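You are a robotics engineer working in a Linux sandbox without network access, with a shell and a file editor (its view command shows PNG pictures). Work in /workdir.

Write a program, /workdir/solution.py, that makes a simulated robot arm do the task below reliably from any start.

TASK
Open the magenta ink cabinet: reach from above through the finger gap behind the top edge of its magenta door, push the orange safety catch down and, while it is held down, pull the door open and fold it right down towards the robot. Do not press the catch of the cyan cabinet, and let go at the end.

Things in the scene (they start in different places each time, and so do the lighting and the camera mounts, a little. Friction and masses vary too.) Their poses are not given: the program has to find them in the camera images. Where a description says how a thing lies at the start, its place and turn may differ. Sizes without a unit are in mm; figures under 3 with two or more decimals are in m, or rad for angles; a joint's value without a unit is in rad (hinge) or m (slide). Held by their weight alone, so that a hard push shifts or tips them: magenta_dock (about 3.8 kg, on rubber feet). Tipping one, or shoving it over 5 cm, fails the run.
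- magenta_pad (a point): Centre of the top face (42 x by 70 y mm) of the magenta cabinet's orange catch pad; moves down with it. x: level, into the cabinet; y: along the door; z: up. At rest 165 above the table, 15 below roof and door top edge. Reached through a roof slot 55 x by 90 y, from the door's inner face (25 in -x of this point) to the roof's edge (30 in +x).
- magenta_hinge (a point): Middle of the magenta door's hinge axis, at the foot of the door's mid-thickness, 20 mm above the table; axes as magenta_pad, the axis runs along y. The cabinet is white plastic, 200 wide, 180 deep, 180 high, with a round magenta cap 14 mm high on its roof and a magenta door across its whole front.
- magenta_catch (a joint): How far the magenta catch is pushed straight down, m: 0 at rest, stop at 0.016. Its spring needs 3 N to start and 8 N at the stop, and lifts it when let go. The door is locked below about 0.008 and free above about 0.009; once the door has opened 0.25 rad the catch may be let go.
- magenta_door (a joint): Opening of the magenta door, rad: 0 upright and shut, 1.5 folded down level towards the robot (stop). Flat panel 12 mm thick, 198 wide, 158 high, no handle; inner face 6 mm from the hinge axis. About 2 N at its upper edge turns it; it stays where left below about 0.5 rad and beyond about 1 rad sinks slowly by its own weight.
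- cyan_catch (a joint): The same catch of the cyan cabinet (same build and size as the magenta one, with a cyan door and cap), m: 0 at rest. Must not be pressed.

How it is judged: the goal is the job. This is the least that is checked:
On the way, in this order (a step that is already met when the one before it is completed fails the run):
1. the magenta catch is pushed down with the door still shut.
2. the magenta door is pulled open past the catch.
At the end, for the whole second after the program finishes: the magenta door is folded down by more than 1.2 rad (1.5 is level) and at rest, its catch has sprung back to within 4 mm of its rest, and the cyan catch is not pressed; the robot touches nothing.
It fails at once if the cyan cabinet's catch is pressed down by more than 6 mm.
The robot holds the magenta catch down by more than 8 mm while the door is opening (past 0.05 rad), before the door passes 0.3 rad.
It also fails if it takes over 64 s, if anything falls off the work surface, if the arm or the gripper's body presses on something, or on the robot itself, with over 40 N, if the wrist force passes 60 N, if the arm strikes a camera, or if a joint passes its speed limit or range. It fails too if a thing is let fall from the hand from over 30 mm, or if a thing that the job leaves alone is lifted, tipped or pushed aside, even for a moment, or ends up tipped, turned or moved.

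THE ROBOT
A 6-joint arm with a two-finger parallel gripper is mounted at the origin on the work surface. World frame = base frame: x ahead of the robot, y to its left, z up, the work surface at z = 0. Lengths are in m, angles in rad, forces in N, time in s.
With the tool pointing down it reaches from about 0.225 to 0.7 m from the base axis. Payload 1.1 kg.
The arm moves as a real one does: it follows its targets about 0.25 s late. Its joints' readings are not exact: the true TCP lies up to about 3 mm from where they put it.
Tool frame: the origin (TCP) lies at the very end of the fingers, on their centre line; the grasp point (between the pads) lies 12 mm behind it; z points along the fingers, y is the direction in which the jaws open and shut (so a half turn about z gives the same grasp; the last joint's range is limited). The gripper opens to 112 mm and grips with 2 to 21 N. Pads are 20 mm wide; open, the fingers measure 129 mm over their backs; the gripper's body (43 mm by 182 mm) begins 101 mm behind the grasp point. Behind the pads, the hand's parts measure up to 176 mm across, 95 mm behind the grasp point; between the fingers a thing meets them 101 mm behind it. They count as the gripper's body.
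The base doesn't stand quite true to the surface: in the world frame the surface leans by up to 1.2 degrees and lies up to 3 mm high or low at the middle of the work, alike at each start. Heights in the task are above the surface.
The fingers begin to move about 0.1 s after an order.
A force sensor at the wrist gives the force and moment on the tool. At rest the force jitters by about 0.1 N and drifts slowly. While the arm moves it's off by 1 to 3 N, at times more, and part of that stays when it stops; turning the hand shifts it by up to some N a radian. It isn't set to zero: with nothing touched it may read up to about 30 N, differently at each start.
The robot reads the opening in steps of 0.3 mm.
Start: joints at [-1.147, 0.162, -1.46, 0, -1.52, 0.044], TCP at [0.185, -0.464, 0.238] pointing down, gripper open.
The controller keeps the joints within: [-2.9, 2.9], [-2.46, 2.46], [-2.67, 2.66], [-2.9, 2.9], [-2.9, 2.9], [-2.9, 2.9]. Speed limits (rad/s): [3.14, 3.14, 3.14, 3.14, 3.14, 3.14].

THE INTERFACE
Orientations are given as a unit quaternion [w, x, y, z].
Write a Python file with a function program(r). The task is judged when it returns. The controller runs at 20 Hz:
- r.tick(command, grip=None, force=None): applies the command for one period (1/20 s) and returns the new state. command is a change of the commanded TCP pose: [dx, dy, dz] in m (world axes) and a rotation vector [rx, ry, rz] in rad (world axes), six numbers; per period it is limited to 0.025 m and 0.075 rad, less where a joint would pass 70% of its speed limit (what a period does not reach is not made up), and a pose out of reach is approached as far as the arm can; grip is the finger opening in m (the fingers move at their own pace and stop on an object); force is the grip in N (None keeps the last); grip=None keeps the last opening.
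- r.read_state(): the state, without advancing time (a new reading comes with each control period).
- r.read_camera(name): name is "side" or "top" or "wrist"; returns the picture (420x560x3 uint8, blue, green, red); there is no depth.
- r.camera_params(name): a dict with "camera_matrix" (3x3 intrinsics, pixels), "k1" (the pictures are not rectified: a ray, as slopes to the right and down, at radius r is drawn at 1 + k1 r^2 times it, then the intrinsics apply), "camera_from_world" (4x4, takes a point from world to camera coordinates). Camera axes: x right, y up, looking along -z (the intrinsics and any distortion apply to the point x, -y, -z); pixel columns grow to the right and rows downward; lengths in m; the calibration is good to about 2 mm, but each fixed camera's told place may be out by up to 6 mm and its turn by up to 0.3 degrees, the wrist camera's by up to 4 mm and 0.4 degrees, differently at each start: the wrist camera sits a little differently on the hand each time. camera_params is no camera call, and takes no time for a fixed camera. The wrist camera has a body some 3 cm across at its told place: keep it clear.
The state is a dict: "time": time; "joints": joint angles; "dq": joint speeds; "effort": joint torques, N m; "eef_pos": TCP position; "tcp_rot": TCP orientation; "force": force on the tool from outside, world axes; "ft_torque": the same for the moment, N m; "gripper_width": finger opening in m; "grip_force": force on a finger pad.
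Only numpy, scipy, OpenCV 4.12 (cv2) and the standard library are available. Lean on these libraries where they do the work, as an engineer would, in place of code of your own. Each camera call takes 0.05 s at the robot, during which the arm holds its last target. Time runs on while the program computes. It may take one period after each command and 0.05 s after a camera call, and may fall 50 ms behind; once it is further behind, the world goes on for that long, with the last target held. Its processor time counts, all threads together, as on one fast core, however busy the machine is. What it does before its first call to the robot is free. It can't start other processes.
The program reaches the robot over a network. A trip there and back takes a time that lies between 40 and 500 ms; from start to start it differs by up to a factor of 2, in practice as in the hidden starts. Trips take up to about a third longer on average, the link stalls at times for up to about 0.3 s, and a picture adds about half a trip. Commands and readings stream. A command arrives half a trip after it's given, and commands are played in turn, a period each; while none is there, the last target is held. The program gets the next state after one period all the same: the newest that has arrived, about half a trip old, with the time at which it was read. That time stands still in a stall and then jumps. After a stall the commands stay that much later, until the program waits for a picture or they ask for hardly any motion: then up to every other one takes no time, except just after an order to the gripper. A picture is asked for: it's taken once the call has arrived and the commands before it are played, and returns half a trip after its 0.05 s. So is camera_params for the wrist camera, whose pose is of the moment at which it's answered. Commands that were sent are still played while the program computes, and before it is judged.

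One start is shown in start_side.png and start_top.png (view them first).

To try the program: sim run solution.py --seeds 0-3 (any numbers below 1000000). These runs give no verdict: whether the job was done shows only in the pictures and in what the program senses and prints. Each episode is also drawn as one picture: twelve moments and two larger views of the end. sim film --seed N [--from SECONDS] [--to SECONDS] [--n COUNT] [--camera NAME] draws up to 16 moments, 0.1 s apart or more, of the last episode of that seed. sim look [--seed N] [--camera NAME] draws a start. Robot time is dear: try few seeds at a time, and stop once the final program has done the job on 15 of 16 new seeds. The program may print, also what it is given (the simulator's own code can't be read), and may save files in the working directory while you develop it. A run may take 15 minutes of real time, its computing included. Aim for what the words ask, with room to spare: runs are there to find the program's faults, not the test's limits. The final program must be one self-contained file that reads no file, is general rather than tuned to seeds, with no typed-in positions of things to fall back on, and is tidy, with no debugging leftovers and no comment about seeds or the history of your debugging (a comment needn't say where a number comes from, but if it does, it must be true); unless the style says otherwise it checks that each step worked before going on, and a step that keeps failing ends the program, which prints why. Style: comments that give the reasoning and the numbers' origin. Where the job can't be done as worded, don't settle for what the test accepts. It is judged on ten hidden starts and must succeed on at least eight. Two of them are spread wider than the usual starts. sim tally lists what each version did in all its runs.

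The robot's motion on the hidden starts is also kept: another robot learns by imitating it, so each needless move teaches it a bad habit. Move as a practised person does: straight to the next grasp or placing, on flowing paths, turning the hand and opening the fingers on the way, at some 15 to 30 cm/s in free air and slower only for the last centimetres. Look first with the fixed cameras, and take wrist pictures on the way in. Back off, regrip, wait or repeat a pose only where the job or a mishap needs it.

View /workdir/start_side.png

View /workdir/start_top.png

```bash
cd /workdir; ls -la; sim --help; nproc; python3 -c "import cv2,scipy,numpy;print(cv2.__version__,scipy.__version__,numpy.__version__)"
```

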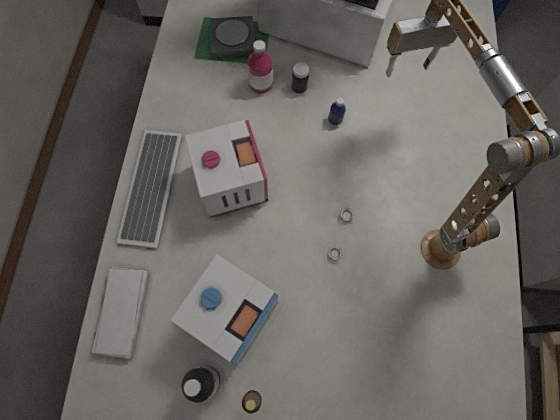

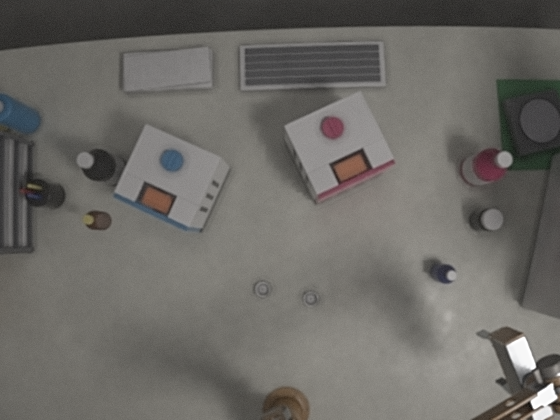

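```text
total 620
drwxr-xr-x  3 agent agent   4096 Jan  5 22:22 .
drwxr-xr-x 23 root  root    4096 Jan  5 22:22 ..
drwxr-xr-x  2 agent agent   4096 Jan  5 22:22 pics
-rw-r--r--  1 agent agent 319010 Jan  1  1970 start_side.png
-rw-r--r--  1 agent agent 300390 Jan  1  1970 start_top.png
usage: sim [-h] {run,look,film,tally} ...

positional arguments:
  {run,look,film,tally}

options:
  -h, --help            show this help message and exit
4
4.12.0 1.16.1 2.3.5
```

```bash
cd /workdir; for c in run look film tally; do sim $c --help; done; ls pics; sim look --seed 1; sim look --seed 1 --camera wrist; ls pics
```

```text
usage: sim run [-h] [--seeds SEEDS] [--film] program

positional arguments:
  program

options:
  -h, --help     show this help message and exit
  --seeds SEEDS
  --film
usage: sim look [-h] [--seed SEED] [--camera CAMERA]

options:
  -h, --help       show this help message and exit
  --seed SEED
  --camera CAMERA
usage: sim film [-h] [--seed SEED] [--from START] [--to STOP] [--n N]
                [--camera CAMERA]

options:
  -h, --help       show this help message and exit
  --seed SEED
  --from START
  --to STOP
  --n N
  --camera CAMERA
usage: sim tally [-h] [program]

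positional arguments:
  program

options:
  -h, --help  show this help message and exit
picture: /workdir/pics/look_1.png
picture: /workdir/pics/look_2.png
look_1.png
look_2.png
```

View /workdir/pics/look_1.png

View /workdir/pics/look_2.png

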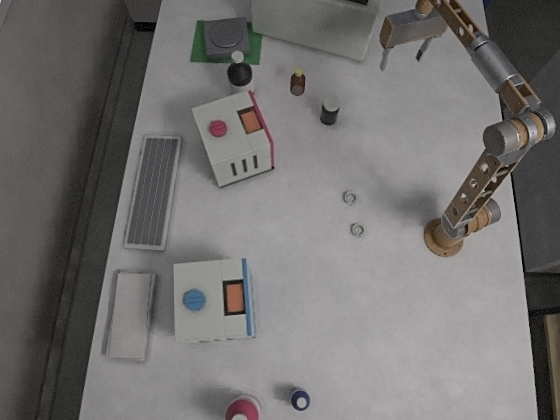

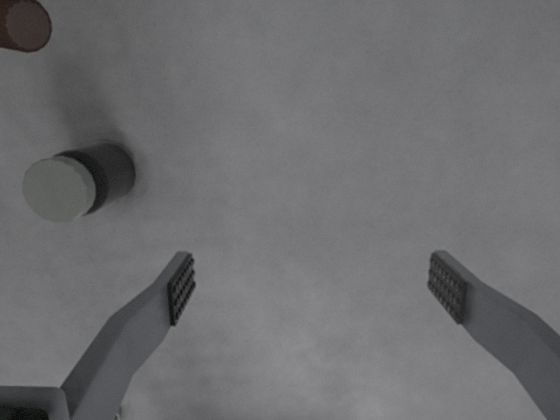

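```bash
cd /workdir; mkdir -p data; cat > probe.py <<'E'
import numpy as np, cv2, pickle, time
def program(r):
    s=r.read_state(); print(s)
    d={'s':s}
    for c in ('top','side','wrist'):
        d[c]=(r.read_camera(c), r.camera_params(c)); print(c,d[c][1], r.read_state()['time'])
    for i in range(25):
        s=r.tick([0]*6,grip=0.0); print(round(s['time'],3),s['gripper_width'])
    d['w2']=(r.read_camera('wrist'), r.camera_params('wrist'))
    pickle.dump(d,open('data/probe_%d.pkl'%int(d['top'][0].sum()%100000),'wb'))
E
sim run probe.py --seeds 0; for s in 2 3 4 5 6 7 8 9 10 11 12 13; do sim look --seed $s --camera top; done; ls pics data
```

```text
seed 0: ran (3.4 s)
  peaks (forces smoothed over 0.04 s; joint_speed as a share of its limit): {'wrist_N': 0.19, 'joint_speed': 0.0}
  printed:
    {'time': 0.0, 'joints': array([-1.14957094,  0.16149764, -1.46652481,  0.00286343, -1.51715101,
            0.04446033]), 'dq': array([ 0.00120039, -0.00072171, -0.0005849 , -0.00135623, -0.00158121,
           -0.00031878]), 'effort': array([ 1.49745330e-01, -1.21743194e+01,  7.69590571e+00, -4.15597889e-01,
           -4.41626101e-02,  1.91685863e-03]), 'eef_pos': array([ 0.18453074, -0.46328922,  0.23546286]), 'tcp_rot': array([-2.15650070e-03,  8.26970265e-01, -5.62240991e-01, -7.73661066e-04]), 'force': array([ 2.92841367,  5.52850891, -9.25387927]), 'ft_torque': array([ 0.17987409, -0.01205945,  0.05058988]), 'grip_force': 0.0, 'gripper_width': 0.11168000000000002}
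    top {'camera_matrix': array([[478.75492687,   0.        , 282.70780539],
           [  0.        , 478.75492687, 213.71956379],
           [  0.        ,   0.        ,   1.        ]]), 'k1': -0.1430257373289481, 'camera_from_world': array([[-0.00730069, -0.99976299,  0.0205102 , -0.02064472],
           [ 0.99681892, -0.00564826,  0.07949932, -0.54507028],
           [-0.07936463,  0.02102535,  0.9966239 , -1.21723877],
           [ 0.        ,  0.        ,  0.        ,  1.        ]])} 0.125
    side {'camera_matrix': array([[399.64853757,   0.        , 273.74952289],
           [  0.        , 399.64853757, 212.01315097],
           [  0.        ,   0.        ,   1.        ]]), 'k1': -0.06695330583220234, 'camera_from_world': array([[-0.99346533, -0.11305725,  0.01564297,  0.52877581],
           [ 0.11165006, -0.9342301 ,  0.33874532, -0.11952615],
           [-0.02368348,  0.33827827,  0.94074806, -1.22835792],
           [ 0.        ,  0.        ,  0.        ,  1.        ]])} 0.2667
    wrist {'camera_matrix': array([[385.67397163,   0.        , 284.826741  ],
           [  0.        , 385.67397163, 210.06428253],
           [  0.        ,   0.        ,   1.        ]]), 'k1': -0.034839166196210136, 'camera_from_world': array([[-0.92971259, -0.3682775 , -0.00248752,  0.01563884],
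           [ 0.35707162, -0.89972823, -0.25097602, -0.44976814],
           [ 0.09019073, -0.23422379,  0.96799011, -0.53927277],
           [ 0.        ,  0.        ,  0.        ,  1.        ]])} 0.55
    0.6 0.11168000000000002
    0.65 0.11168000000000002
    0.692 0.11168000000000002
    0.717 0.11168000000000002
    0.8 0.10624000000000001
    0.842 0.10144
    0.883 0.096
    0.95 0.08736000000000001
    1.0 0.08064
    1.05 0.07392
    1.1 0.06720000000000001
    1.15 0.060480000000000006
    1.192 0.055040000000000006
    1.25 0.047040000000000005
    1.3 0.04032
    1.35 0.033600000000000005
    1.392 0.02816
    1.45 0.02016
    1.5 0.01344
    1.542 0.008
    1.6 0.00256
    1.65 0.0009600000000000001
    1.692 0.00032
    1.75 0.00032
    1.8 0.00032
seed 0 drawn, picture: /workdir/pics/film_1_0.png
1 run
picture: /workdir/pics/look_3.png
picture: /workdir/pics/look_4.png
picture: /workdir/pics/look_5.png
picture: /workdir/pics/look_6.png
picture: /workdir/pics/look_7.png
picture: /workdir/pics/look_8.png
picture: /workdir/pics/look_9.png
picture: /workdir/pics/look_10.png
picture: /workdir/pics/look_11.png
picture: /workdir/pics/look_12.png
picture: /workdir/pics/look_13.png
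picture: /workdir/pics/look_14.png
data:
probe_43075.pkl

pics:
film_1_0.png
look_1.png
look_10.png
look_11.png
look_12.png
look_13.png
look_14.png
look_2.png
look_3.png
look_4.png
look_5.png
look_6.png
look_7.png
look_8.png
look_9.png
```

```bash
cd /workdir; python3 -c "
import cv2,numpy as np,pickle
ims=[cv2.imread(f'pics/look_{i}.png') for i in range(3,15)]
cv2.imwrite('m.png',np.vstack([np.hstack(ims[i:i+3]) for i in range(0,12,3)]))
d=pickle.load(open('data/probe_43075.pkl','rb'))
cv2.imwrite('m2.png',np.vstack([np.hstack([d['top'][0],d['side'][0]]),np.hstack([d['wrist'][0],d['w2'][0]])]))
from scipy.spatial.transform import Rotation as R
s=d['s'];T=np.eye(4);T[:3,:3]=R.from_quat(s['tcp_rot'],scalar_first=True).as_matrix();T[:3,3]=s['eef_pos']
print(T);print(np.linalg.inv(T)@np.linalg.inv(d['wrist'][1]['camera_from_world']))
for c in ('top','side'):print(np.linalg.inv(d[c][1]['camera_from_world'])[:3,3])
"
```

View /workdir/m.png

View /workdir/m2.png

View /workdir/pics/film_1_0.png

```text
[[ 0.36776894 -0.9299165   0.00114536  0.18453074]
 [-0.92990983 -0.36776083  0.00443669 -0.46328922]
 [-0.00370454 -0.00269676 -0.9999895   0.23546286]
 [ 0.          0.          0.          1.        ]]
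[[ 5.54672738e-04  9.68915726e-01  2.47390398e-01  7.13800590e-02]
 [ 9.99999824e-01 -4.85160533e-04 -3.41941201e-04 -1.41879078e-02]
 [-2.11288150e-04  2.47390544e-01 -9.68915824e-01 -1.73933722e-01]
 [ 0.00000000e+00  0.00000000e+00  0.00000000e+00  1.00000000e+00]]
[0.44657994 0.00187435 1.25688539]
[0.50957375 0.3636438  1.18779262]
```

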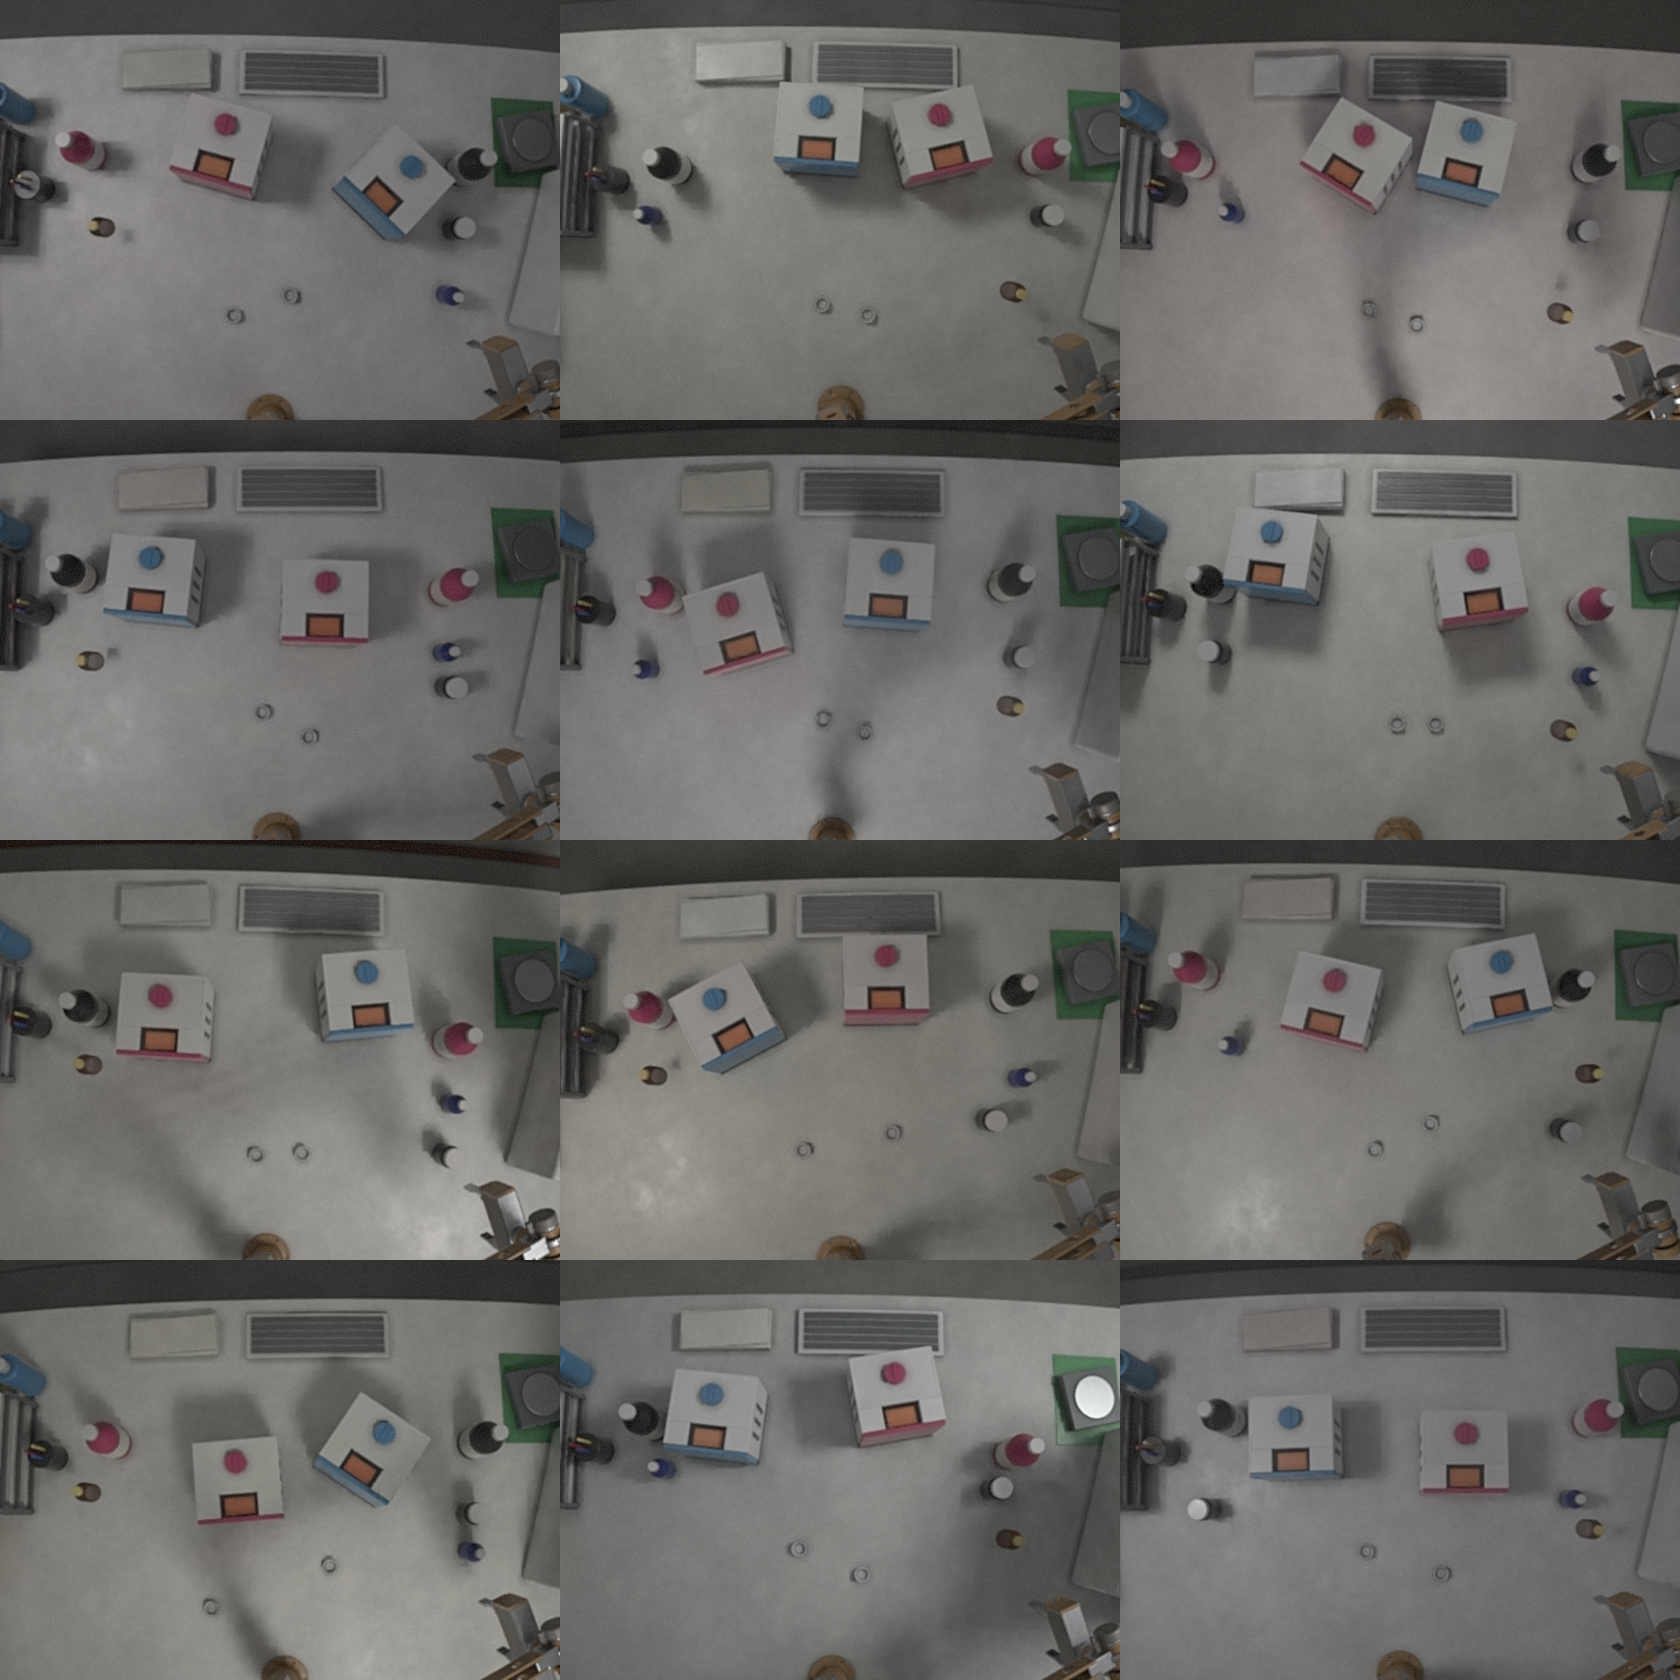

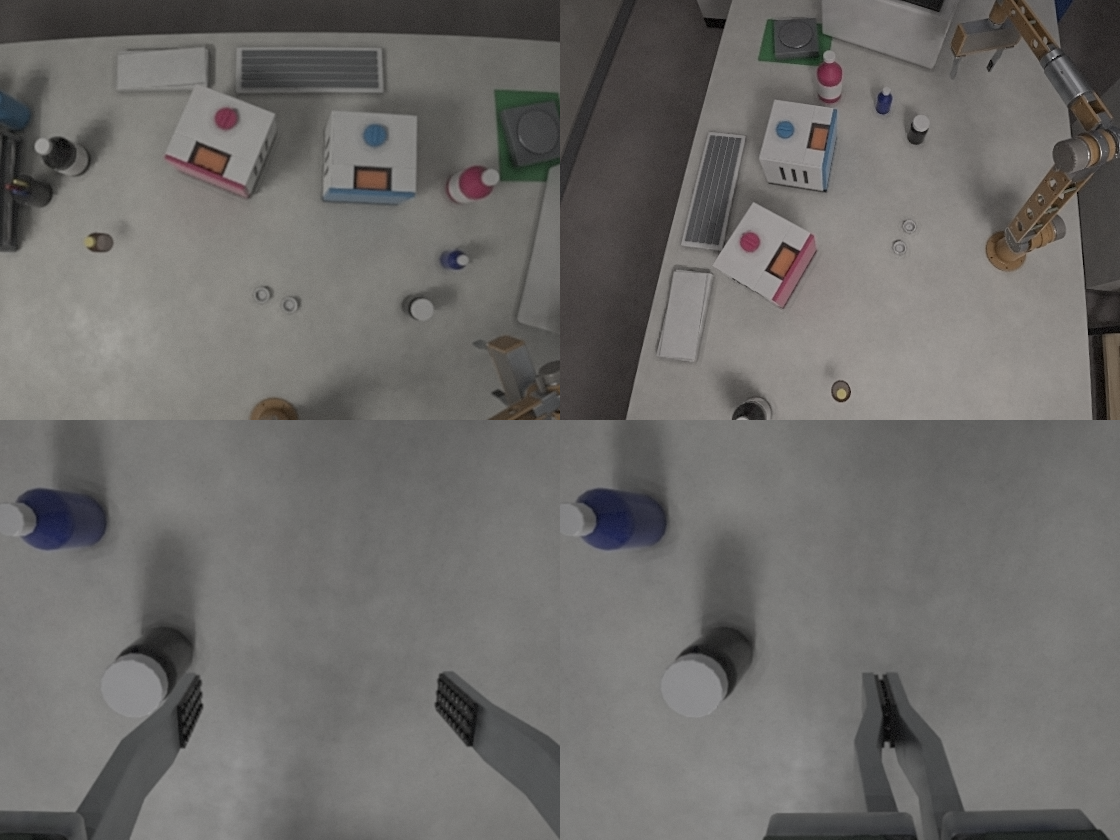

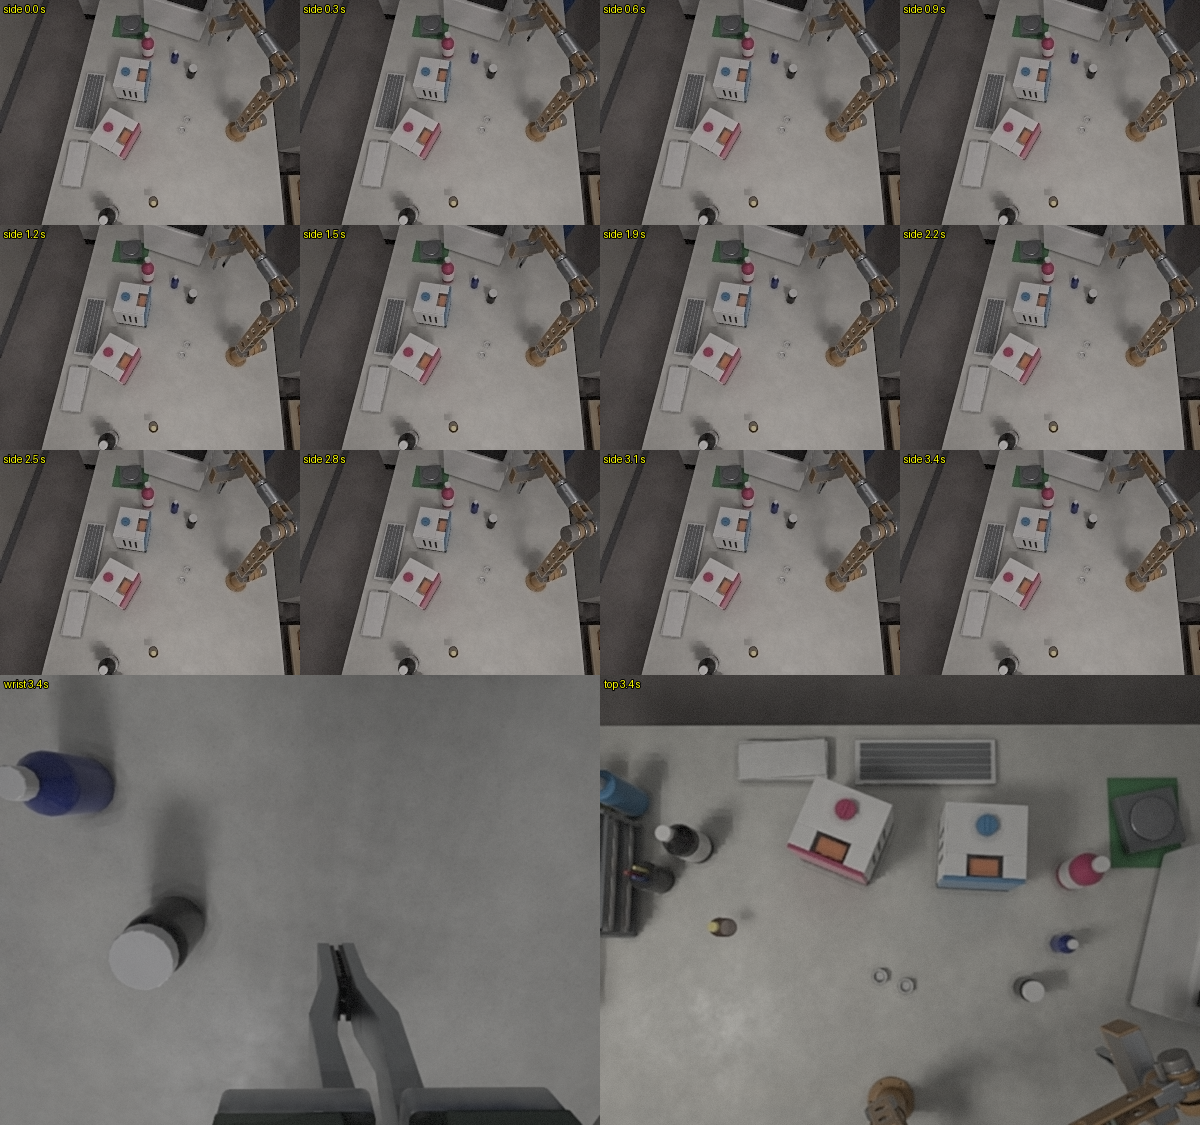

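```bash
cd /workdir; python3 -c "
import cv2,numpy as np,pickle
d=pickle.load(open('data/probe_43075.pkl','rb'))
a=cv2.resize(d['top'][0][70:210,150:290],None,fx=5,fy=5,interpolation=cv2.INTER_CUBIC)
b=cv2.resize(d['side'][0][185:325,135:275],None,fx=5,fy=5,interpolation=cv2.INTER_CUBIC)
cv2.imwrite('m.png',np.hstack([a,b]))
for f in [f'pics/look_{i}.png' for i in [1]+list(range(3,15))]:
    h=cv2.cvtColor(cv2.imread(f),cv2.COLOR_BGR2HSV)
    H=(h[...,0].astype(int)+90)%180-90
    out=[]
    for lo,hi in((3,20),(-25,-2)):
        m=((H>=lo)&(H<=hi)&(h[...,1]>90)&(h[...,2]>50)).astype(np.uint8)
        n,l,st,c=cv2.connectedComponentsWithStats(m)
        out+=[(int(st[i,4]),int(np.median(H[l==i])),int(np.median(h[...,1][l==i])),int(np.median(h[...,2][l==i]))) for i in range(1,n) if st[i,4]>150 and c[i,1]<320]
    print(out)
"
```

View /workdir/m.png

```text
[(508, 15, 104, 60), (186, 15, 98, 64), (311, 9, 119, 130), (217, 15, 101, 133), (590, 15, 105, 97), (436, 9, 121, 143), (172, -8, 106, 103), (205, -9, 130, 116)]
[(569, 9, 118, 116), (473, 10, 123, 106), (322, -9, 126, 102), (566, -9, 131, 74), (337, -8, 109, 100)]
[(488, 9, 114, 130), (570, 9, 122, 118), (316, -9, 127, 106), (631, -9, 133, 96), (436, -8, 111, 98)]
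[(553, 8, 121, 115), (466, 8, 109, 123), (311, -9, 128, 104), (640, -9, 134, 100), (338, -8, 112, 101)]
[(494, 8, 117, 118), (565, 8, 124, 108), (611, -9, 132, 91), (329, -9, 129, 94), (373, -8, 116, 93)]
[(336, 9, 104, 112), (492, 9, 109, 117), (577, -9, 123, 96), (306, -8, 113, 101), (268, -7, 100, 102)]
[(445, 10, 114, 124), (572, 10, 118, 117), (323, -9, 123, 109), (603, -9, 129, 88), (405, -8, 109, 97)]
[(520, 10, 117, 124), (596, 10, 122, 116), (340, -9, 129, 103), (588, -8, 127, 89), (357, -7, 114, 102)]
[(552, 9, 124, 119), (507, 9, 119, 129), (323, -8, 130, 103), (587, -8, 134, 92), (391, -7, 115, 104)]
[(470, 9, 118, 108), (494, 8, 109, 119), (576, -9, 127, 92), (297, -8, 114, 103), (197, -7, 99, 99)]
[(517, 8, 120, 117), (590, 8, 125, 110), (590, -8, 131, 103), (323, -9, 129, 110), (308, -7, 111, 93)]
[(582, 10, 117, 137), (368, 9, 104, 133), (324, -9, 125, 122), (317, -8, 107, 117), (574, -9, 126, 78)]
[(232, 8, 94, 126), (495, 9, 109, 109), (577, -9, 123, 89), (299, -9, 111, 97), (260, -8, 100, 92)]
```

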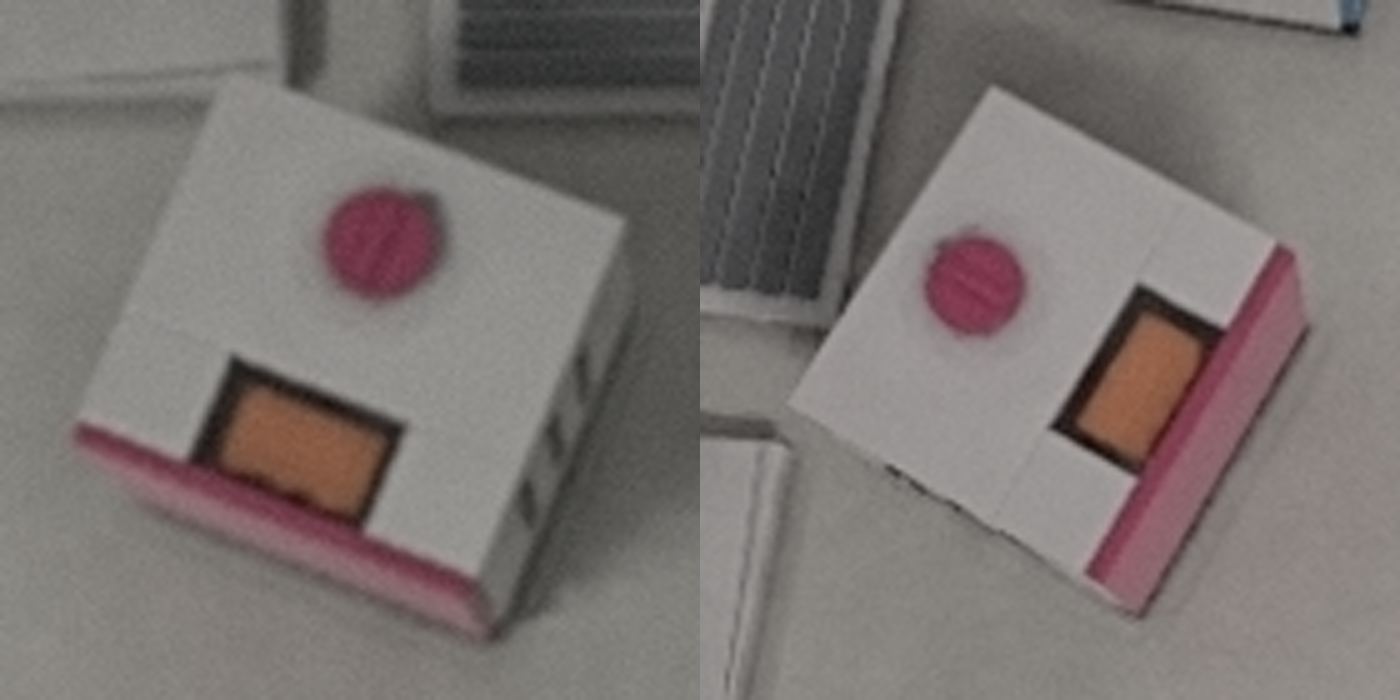

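```bash
cd /workdir; cat > probe2.py <<'E'
import numpy as np, cv2, pickle
from scipy.spatial.transform import Rotation as Rot
def to_plane(p,px,z):
    n=cv2.undistortPoints(np.asarray(px,float).reshape(-1,1,2),p['camera_matrix'],np.array([p['k1'],0,0,0.])).reshape(-1,2)
    T=np.linalg.inv(p['camera_from_world']); d=np.c_[n[:,0],-n[:,1],-np.ones(len(n))]@T[:3,:3].T
    return T[:3,3]+d*((z-T[2,3])/d[:,2:])
def blobs(im,p,lo,hi,z):
    h=cv2.cvtColor(im,cv2.COLOR_BGR2HSV)
    m=cv2.inRange(h,(lo,80,60),(hi,255,255))
    o=[]
    for c in cv2.findContours(m,0,1)[0]:
        if cv2.contourArea(c)>80:
            o.append(cv2.minAreaRect(to_plane(p,c,z)[:,:2].astype(np.float32)))
    return o
def program(r):
    log=[];pics=[]
    s=r.read_state()
    est=[]
    for c in('top','side'):
        im,p=r.read_camera(c),r.camera_params(c)
        for a in blobs(im,p,3,16,.165):
            for b in blobs(im,p,160,177,.194):
                d=np.subtract(b[0],a[0])
                if .07<np.linalg.norm(d)<.12 and max(b[1])<.065:
                    print(c,a,b,np.linalg.norm(d),np.arctan2(d[1],d[0]));est.append([*a[0],np.arctan2(d[1],d[0])])
    x,y,yaw=np.mean(est,0)
    st={'p':s['eef_pos'].copy(),'R':Rot.from_quat(s['tcp_rot'],scalar_first=True)}
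    def go(p,R,T):
        n=int(T*20);dp=p-st['p'];dr=(R*st['R'].inv()).as_rotvec()
        u=np.linspace(0,1,n+1);u=np.diff(u*u*(3-2*u))
        for k in list(u)+[0]*14:
            s=r.tick(np.r_[dp,dr]*k,grip=0.); st['p']=st['p']+dp*k; log.append((st['p'].copy(),s))
        st['R']=R
        print(p,s['eef_pos'],s['joints'],s['force'])
        pics.append((r.read_camera('wrist'),r.camera_params('wrist'),s,r.read_camera('side')))
    R=Rot.from_euler('z',yaw-np.pi/2)*Rot.from_euler('x',np.pi)
    go(np.array([x,y,.25]),R,4)
    go(np.array([x,y,.21]),R,1)
    go(np.array([x,y,.19]),R,1)
    go(np.array([x,y,.24]),R,1)
    ey=np.array([-np.sin(yaw),np.cos(yaw),0]);ex=np.array([np.cos(yaw),np.sin(yaw),0])
    go(np.array([x,y,.24])-.15*ex,Rot.from_rotvec(-.5*ey)*R,2)
    go(np.array([x,y,.1])-.2*ex,Rot.from_rotvec(-.2*ey)*R,2)
    pickle.dump((log,pics),open('data/p2.pkl','wb'))
E
sim run probe2.py --seeds 0; python3 -c "
import cv2,numpy as np,pickle
log,p=pickle.load(open('data/p2.pkl','rb'))
cv2.imwrite('m.png',np.vstack([np.hstack([q[0] for q in p[:3]]),np.hstack([p[4][0],p[2][3],p[5][3]])]))"
```

View /workdir/m.png

```text
seed 0: ran (19.37 s)
  peaks (forces smoothed over 0.04 s; joint_speed as a share of its limit): {'wrist_N': 0.68, 'joint_speed': 0.29}
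  printed:
    top ((0.6604024767875671, 0.14656056463718414), (0.07468269765377045, 0.04372803121805191), 66.66709899902344) ((0.750582218170166, 0.10813334584236145), (0.04707226902246475, 0.04792529717087746), 0.34741708636283875) 0.09802569510152728 -0.4028172950565195
    side ((0.651545524597168, 0.14768612384796143), (0.07476004958152771, 0.04217209666967392), 67.54207611083984) ((0.7409195899963379, 0.11199136823415756), (0.04679161310195923, 0.05001182109117508), 53.03409194946289) 0.09623844940721087 -0.37997700423131514
    [0.655974   0.14712334 0.25      ] [0.65664816 0.14560471 0.25304074] [ 2.51563806e-01  6.80686349e-01 -7.23254442e-01 -1.61132056e-03
     -1.74226628e+00  2.21074521e+00] [ 3.02313094  5.4069806  -9.49929905]
    [0.655974   0.14712334 0.21      ] [0.65683019 0.1460865  0.21314149] [ 2.52006230e-01  6.64046487e-01 -8.40655021e-01 -1.19790010e-03
     -1.64106059e+00  2.21093989e+00] [ 2.8088868   5.63300597 -9.36105847]
    [0.655974   0.14712334 0.19      ] [0.65681829 0.14609961 0.19308553] [ 2.52025599e-01  6.61152245e-01 -8.90898040e-01 -1.18688414e-03
     -1.59376247e+00  2.21094899e+00] [ 3.01780187  5.27861875 -9.26596858]
    [0.655974   0.14712334 0.24      ] [0.65678827 0.14607064 0.24279177] [ 2.52003677e-01  6.75428607e-01 -7.55054233e-01 -1.21780165e-03
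     -1.71563383e+00  2.21103002e+00] [ 2.79056324  5.29599007 -9.50711145]
    [0.51731745 0.20434539 0.24      ] [0.51887302 0.20163792 0.24298898] [ 0.63943194  0.06838252 -1.6764756  -0.46326084 -1.17097524  2.73664848] [ 3.13754226  5.45036902 -8.8242854 ]
    [0.47109861 0.2234194  0.1       ] [0.47199979 0.22238653 0.10316204] [ 0.58070704  0.19655134 -1.76624853 -0.18748211 -1.07673853  2.62072212] [ 3.04238447  5.0535174  -9.45327778]
seed 0 drawn, picture: /workdir/pics/film_2_0.png
1 run
```

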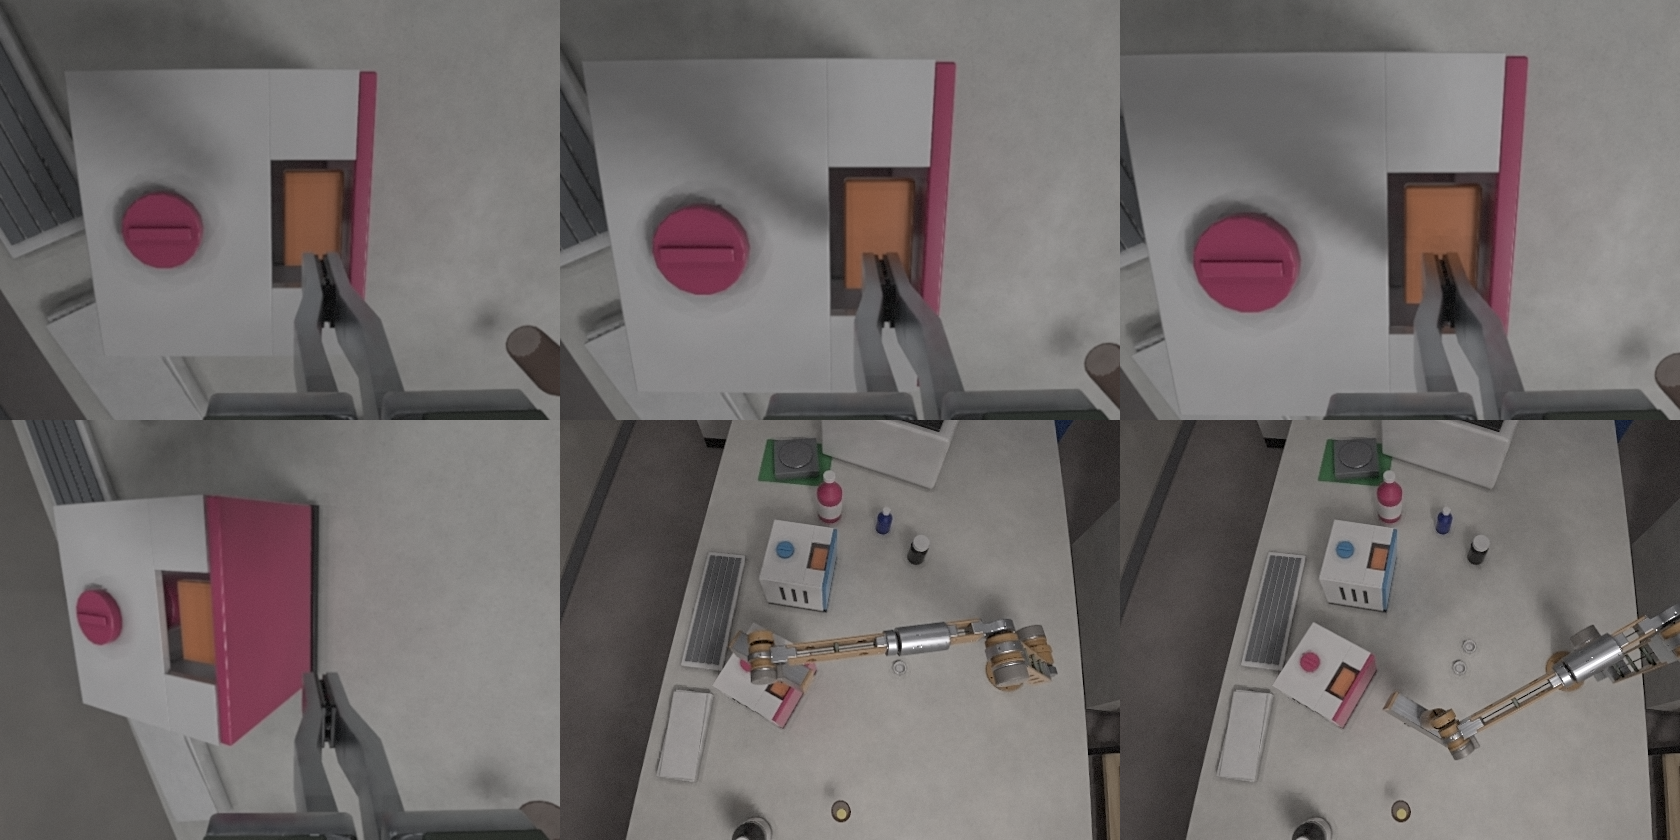

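```bash
cd /workdir; cat > an.py <<'E'
import cv2,numpy as np,pickle
from probe2 import *
from scipy.optimize import least_squares
np.set_printoptions(precision=4,suppress=True,linewidth=170)
log,pics=pickle.load(open('data/p2.pkl','rb'))
for im,p,s,_ in pics[:4]:
    print(s['eef_pos'],blobs(im,p,3,16,.165),'\n   ',blobs(im,p,160,177,.194),'\n   ',blobs(im,p,160,177,.18))
def fk(q,a):
    R=Rot.from_euler('z',q[0]);p=R.apply([a[0],a[1],a[2]])
    R=R*Rot.from_euler('y',q[1]);p=p+R.apply([a[3],0,a[4]])
    R=R*Rot.from_euler('y',-q[2]);p=p+R.apply([a[5],0,a[6]])
    R=R*Rot.from_euler('z',q[3]);p=p+R.apply([0,a[7],0])
    R=R*Rot.from_euler('y',-q[4]);p=p+R.apply([a[8],0,a[9]])
    return p,R*Rot.from_euler('z',q[5])
S=[s for _,s in log[::3]]
f=least_squares(lambda a:np.concatenate([fk(s['joints'],a)[0]-s['eef_pos'] for s in S]),np.zeros(10));print(f.x,abs(f.fun).max())
for s in S[::20]:print((fk(s['joints'],f.x)[1].inv()*Rot.from_quat(s['tcp_rot'],scalar_first=True)).as_rotvec())
for c,s in log[:165:2]:print(round(s['time'],2),c,s['eef_pos']-c,s['force'])
cv2.imwrite('m.png',cv2.resize(pics[2][0][150:420,230:450],None,fx=4,fy=4,interpolation=cv2.INTER_CUBIC))
E
python3 an.py
```

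View /workdir/m.png

```text
[0.6566 0.1456 0.253 ] [((0.6509875059127808, 0.1493506282567978), (0.07090120762586594, 0.04187216982245445), 67.71305847167969)] 
    [((0.7414443492889404, 0.11178062856197357), (0.049593426287174225, 0.05076322332024574), 67.65778350830078), ((0.6164910793304443, 0.13562603294849396), (0.1400010883808136, 0.012115749530494213), 67.2252197265625)] 
    [((0.7473402619361877, 0.11400149762630463), (0.05257000774145126, 0.05380997806787491), 67.65777587890625), ((0.6148872375488281, 0.1392780840396881), (0.14840395748615265, 0.012842951342463493), 67.22525787353516)]
[0.6568 0.1461 0.2131] [((0.6513672471046448, 0.1487460732460022), (0.07025732100009918, 0.04232236370444298), 67.72615814208984)] 
    [((0.7417231202125549, 0.11136494576931), (0.05088578537106514, 0.050266753882169724), 51.08780288696289), ((0.6163091063499451, 0.13075712323188782), (0.1303674876689911, 0.013011394999921322), 67.19888305664062)] 
    [((0.7488322257995605, 0.11399884521961212), (0.05457310751080513, 0.05390923470258713), 51.08808517456055), ((0.614330530166626, 0.13479627668857574), (0.13981430232524872, 0.013954231515526772), 67.19889068603516)]
[0.6568 0.1461 0.1931] [((0.6511943936347961, 0.14935213327407837), (0.07020865380764008, 0.041917938739061356), 67.75988006591797)] 
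    [((0.7408829927444458, 0.11150000244379044), (0.05103927105665207, 0.05043865740299225), 59.85577392578125), ((0.6161124110221863, 0.12941449880599976), (0.12772829830646515, 0.012858014553785324), 66.97956085205078)] 
    [((0.7487463355064392, 0.11444935947656631), (0.05516541004180908, 0.05451620742678642), 59.85565948486328), ((0.6138889789581299, 0.13381215929985046), (0.13805413246154785, 0.01389746367931366), 66.97959899902344)]
[0.6568 0.1461 0.2428] [((0.6514511108398438, 0.14944157004356384), (0.06989319622516632, 0.041383810341358185), 67.76136016845703)] 
    [((0.7419613003730774, 0.11197775602340698), (0.05094040930271149, 0.05003426596522331), 61.5723876953125), ((0.6171644926071167, 0.13508901000022888), (0.13900408148765564, 0.012172439135611057), 67.26290893554688)] 
    [((0.7481325268745422, 0.11429709196090698), (0.05413737893104553, 0.05317435413599014), 61.57252883911133), ((0.6155034899711609, 0.13885876536369324), (0.1477278769016266, 0.012936361134052277), 67.26290130615234)]
[ 0.      0.0145  0.1973 -0.      0.3835  0.      0.4384 -0.0365  0.      0.3152] 4.440892098500626e-16
[ 0.     -0.      3.1416]
[-0.     -0.      3.1416]
[-0.     -0.      3.1416]
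[0.     0.     3.1416]
[ 0.     -0.      3.1416]
[0.     0.     3.1416]
0.34 [ 0.1847 -0.463   0.2355] [-0.0002 -0.0003 -0.    ] [ 2.6609  5.4176 -9.1836]
0.44 [ 0.1865 -0.4608  0.2355] [-0.002  -0.0025 -0.0001] [ 2.5884  5.3327 -9.229 ]
0.54 [ 0.1898 -0.4564  0.2356] [-0.0053 -0.0068 -0.    ] [ 2.5681  5.2417 -9.5079]
0.64 [ 0.1947 -0.4501  0.2358] [-0.0094 -0.0125  0.0008] [ 2.5341  5.5548 -9.2551]
0.72 [ 0.2011 -0.4419  0.236 ] [-0.0139 -0.0197  0.002 ] [ 2.3892  5.2026 -9.315 ]
0.84 [ 0.2088 -0.4318  0.2362] [-0.0173 -0.0248  0.0028] [ 2.6176  5.2957 -9.24  ]
0.94 [ 0.2178 -0.4202  0.2365] [-0.0223 -0.0313  0.0026] [ 2.3958  4.7805 -9.566 ]
1.03 [ 0.228  -0.407   0.2368] [-0.0277 -0.0383  0.0023] [ 2.7467  5.6599 -8.9373]
1.14 [ 0.2393 -0.3923  0.2372] [-0.0317 -0.0436  0.0022] [ 2.7157  5.6493 -9.3781]
1.24 [ 0.2517 -0.3764  0.2375] [-0.0357 -0.0491  0.0021] [ 2.2008  5.693  -9.4085]
1.34 [ 0.2649 -0.3592  0.2379] [-0.0394 -0.0541  0.002 ] [  2.3781   5.5569 -10.0365]
1.44 [ 0.279  -0.3409  0.2384] [-0.0427 -0.0586  0.002 ] [ 2.7359  4.8022 -9.4498]
1.54 [ 0.2939 -0.3217  0.2388] [-0.0457 -0.0628  0.0019] [ 2.413   5.8576 -9.4303]
1.64 [ 0.3094 -0.3016  0.2393] [-0.0484 -0.0666  0.0019] [ 3.1303  5.4165 -8.3617]
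1.74 [ 0.3255 -0.2808  0.2398] [-0.0506 -0.0701  0.0018] [ 3.0218  5.6635 -9.2307]
1.84 [ 0.342  -0.2594  0.2403] [-0.0527 -0.073   0.0018] [ 2.7774  5.4173 -9.512 ]
1.94 [ 0.359  -0.2374  0.2408] [-0.0545 -0.0755  0.0017] [ 3.543   5.4203 -9.5614]
2.03 [ 0.3763 -0.215   0.2414] [-0.0574 -0.0794  0.0016] [ 3.4379  5.767  -9.2158]
2.14 [ 0.3938 -0.1924  0.2419] [-0.0572 -0.0794  0.0016] [ 2.3014  6.0376 -9.2386]
2.24 [ 0.4114 -0.1695  0.2425] [-0.0588 -0.0804  0.0012] [ 3.1124  4.9815 -9.2688]
2.34 [ 0.4291 -0.1466  0.243 ] [-0.0612 -0.0804  0.0007] [ 3.1498  6.0389 -9.5516]
2.43 [ 0.4467 -0.1238  0.2435] [-0.0642 -0.0825  0.0007] [ 3.018   5.6609 -9.9218]
2.54 [ 0.4642 -0.1012  0.2441] [-0.063  -0.0809  0.0009] [ 1.782   5.2962 -9.2351]
2.64 [ 0.4815 -0.0788  0.2446] [-0.0626 -0.0809  0.001 ] [ 2.9573  5.3939 -9.505 ]
2.73 [ 0.4985 -0.0568  0.2451] [-0.0633 -0.0824  0.0011] [  3.4201   5.9259 -10.3226]
2.84 [ 0.515  -0.0354  0.2457] [-0.0609 -0.0795  0.0013] [ 2.8584  5.2426 -9.2955]
2.94 [ 0.5311 -0.0145  0.2462] [-0.0598 -0.0781  0.0014] [ 3.6341  5.9224 -9.401 ]
3.04 [0.5466 0.0055 0.2466] [-0.0583 -0.0762  0.0016] [ 2.8493  5.5213 -8.5854]
3.14 [0.5615 0.0248 0.2471] [-0.0565 -0.0739  0.0018] [ 2.9276  5.3512 -9.2291]
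3.24 [0.5756 0.043  0.2475] [-0.0543 -0.0711  0.002 ] [ 3.2888  5.1283 -9.0993]
3.34 [0.5888 0.0602 0.2479] [-0.0516 -0.0679  0.0021] [ 3.0998  4.776  -9.6713]
3.42 [0.6012 0.0761 0.2483] [-0.0511 -0.0674  0.0022] [ 2.646   5.3117 -8.9757]
3.54 [0.6125 0.0908 0.2487] [-0.0451 -0.0601  0.0025] [  3.4395   5.2255 -10.2887]
3.64 [0.6227 0.104  0.249 ] [-0.0417 -0.0555  0.0026] [  2.55     5.3205 -10.2645]
3.74 [0.6317 0.1157 0.2493] [-0.038  -0.0506  0.0027] [ 2.8179  5.1566 -9.442 ]
3.83 [0.6394 0.1257 0.2495] [-0.035  -0.0465  0.0028] [ 3.4364  5.2368 -9.0109]
3.94 [0.6458 0.1339 0.2497] [-0.0297 -0.0395  0.0029] [ 2.7992  5.8267 -9.9887]
4.04 [0.6507 0.1403 0.2498] [-0.0251 -0.0333  0.003 ] [ 3.0936  5.4476 -8.9678]
4.14 [0.654  0.1446 0.2499] [-0.0203 -0.0268  0.0031] [ 3.1097  4.7697 -9.5858]
4.24 [0.6558 0.1468 0.25  ] [-0.0151 -0.0199  0.0031] [ 3.3073  5.0774 -8.9193]
4.34 [0.656  0.1471 0.25  ] [-0.0098 -0.0128  0.0032] [ 2.8189  5.262  -9.7391]
4.43 [0.656  0.1471 0.25  ] [-0.006  -0.0078  0.0033] [ 2.9416  5.6961 -9.3597]
4.54 [0.656  0.1471 0.25  ] [-0.0028 -0.0042  0.0033] [ 3.2335  5.6328 -9.3222]
4.64 [0.656  0.1471 0.25  ] [-0.001  -0.0027  0.0032] [ 3.1812  5.2985 -9.3335]
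4.74 [0.656  0.1471 0.25  ] [-0.0001 -0.002   0.0032] [ 2.9479  5.2745 -9.2631]
4.84 [0.656  0.1471 0.25  ] [ 0.0004 -0.0017  0.0031] [ 2.9823  5.4219 -9.272 ]
4.93 [0.656  0.1471 0.25  ] [ 0.0007 -0.0016  0.0031] [ 3.0479  5.4685 -9.3935]
5.45 [0.656  0.1471 0.2497] [ 0.     -0.0013  0.0033] [ 2.9577  5.2317 -9.2588]
5.55 [0.656  0.1471 0.2476] [ 0.0003 -0.0012  0.0054] [ 3.0802  5.1623 -9.1113]
5.65 [0.656  0.1471 0.2437] [ 0.0007 -0.0011  0.0092] [ 2.7935  5.2966 -9.206 ]
5.73 [0.656  0.1471 0.2387] [ 0.0015 -0.0009  0.0142] [ 3.3773  5.0835 -8.7539]
5.85 [0.656  0.1471 0.233 ] [ 0.0019 -0.0008  0.0167] [ 3.2253  5.2829 -9.3035]
5.95 [0.656  0.1471 0.227 ] [ 0.0017 -0.0008  0.0173] [ 3.6354  5.2462 -9.2165]
6.05 [0.656  0.1471 0.2213] [ 0.0014 -0.0009  0.0181] [ 3.0209  5.41   -9.1806]
6.15 [0.656  0.1471 0.2162] [ 0.0012 -0.001   0.0184] [ 3.1155  5.4672 -9.1002]
6.24 [0.656  0.1471 0.2124] [ 0.001  -0.001   0.0177] [ 2.7825  5.3351 -9.3115]
6.35 [0.656  0.1471 0.2103] [ 0.0009 -0.001   0.0145] [ 3.0448  5.406  -8.9778]
6.44 [0.656  0.1471 0.21  ] [ 0.0009 -0.001   0.0106] [ 2.9061  5.434  -9.4835]
6.55 [0.656  0.1471 0.21  ] [ 0.0008 -0.001   0.0069] [ 2.7777  5.0948 -9.4074]
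6.64 [0.656  0.1471 0.21  ] [ 0.0008 -0.001   0.0051] [ 3.1274  5.3212 -9.1892]
6.75 [0.656  0.1471 0.21  ] [ 0.0008 -0.001   0.004 ] [ 3.1561  5.5749 -9.1315]
6.85 [0.656  0.1471 0.21  ] [ 0.0009 -0.001   0.0036] [ 3.1567  5.4807 -9.2087]
6.93 [0.656  0.1471 0.21  ] [ 0.0009 -0.001   0.0034] [ 3.0011  5.5959 -9.1578]
7.04 [0.656  0.1471 0.21  ] [ 0.0009 -0.001   0.0032] [ 2.9501  5.6112 -9.2294]
7.56 [0.656  0.1471 0.2099] [ 0.0008 -0.001   0.0032] [ 3.0598  5.4602 -9.2857]
7.66 [0.656  0.1471 0.2088] [ 0.0008 -0.001   0.0043] [ 3.0314  5.6522 -9.3139]
7.76 [0.656  0.1471 0.2069] [ 0.0008 -0.001   0.006 ] [ 3.057   5.6627 -9.295 ]
7.86 [0.656  0.1471 0.2044] [ 0.0009 -0.001   0.008 ] [ 3.1778  5.4646 -9.0711]
7.96 [0.656  0.1471 0.2015] [ 0.0008 -0.001   0.0097] [ 3.0203  5.4252 -9.2369]
8.05 [0.656  0.1471 0.1985] [ 0.0009 -0.001   0.0112] [ 3.1921  5.6771 -9.3651]
8.16 [0.656  0.1471 0.1956] [ 0.0009 -0.001   0.0116] [ 2.9986  5.3348 -9.1892]
8.24 [0.656  0.1471 0.1931] [ 0.0008 -0.001   0.012 ] [ 2.9976  5.3109 -8.9406]
8.35 [0.656  0.1471 0.1912] [ 0.0008 -0.001   0.0109] [ 2.7971  4.9287 -8.8144]
8.46 [0.656  0.1471 0.1901] [ 0.0008 -0.001   0.0091] [ 2.9945  5.4087 -9.0954]
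8.56 [0.656  0.1471 0.19  ] [ 0.0008 -0.001   0.0069] [ 3.1703  5.3904 -9.1708]
8.66 [0.656  0.1471 0.19  ] [ 0.0008 -0.0011  0.0051] [ 3.0064  5.0371 -9.5308]
8.75 [0.656  0.1471 0.19  ] [ 0.0008 -0.001   0.0041] [ 3.176   5.3974 -9.3545]
8.86 [0.656  0.1471 0.19  ] [ 0.0008 -0.001   0.0035] [ 3.0794  5.3424 -9.4185]
8.96 [0.656  0.1471 0.19  ] [ 0.0008 -0.001   0.0033] [ 3.178   5.3028 -9.1979]
9.06 [0.656  0.1471 0.19  ] [ 0.0009 -0.001   0.0032] [ 2.9634  5.3569 -9.2452]
9.16 [0.656  0.1471 0.19  ] [ 0.0009 -0.001   0.0031] [ 3.0881  5.349  -9.2142]
9.73 [0.656  0.1471 0.1904] [ 0.0008 -0.001   0.0027] [ 2.9853  5.3474 -9.2403]
9.82 [0.656  0.1471 0.193 ] [ 0.0008 -0.001  -0.    ] [ 3.084   5.188  -9.2689]
```

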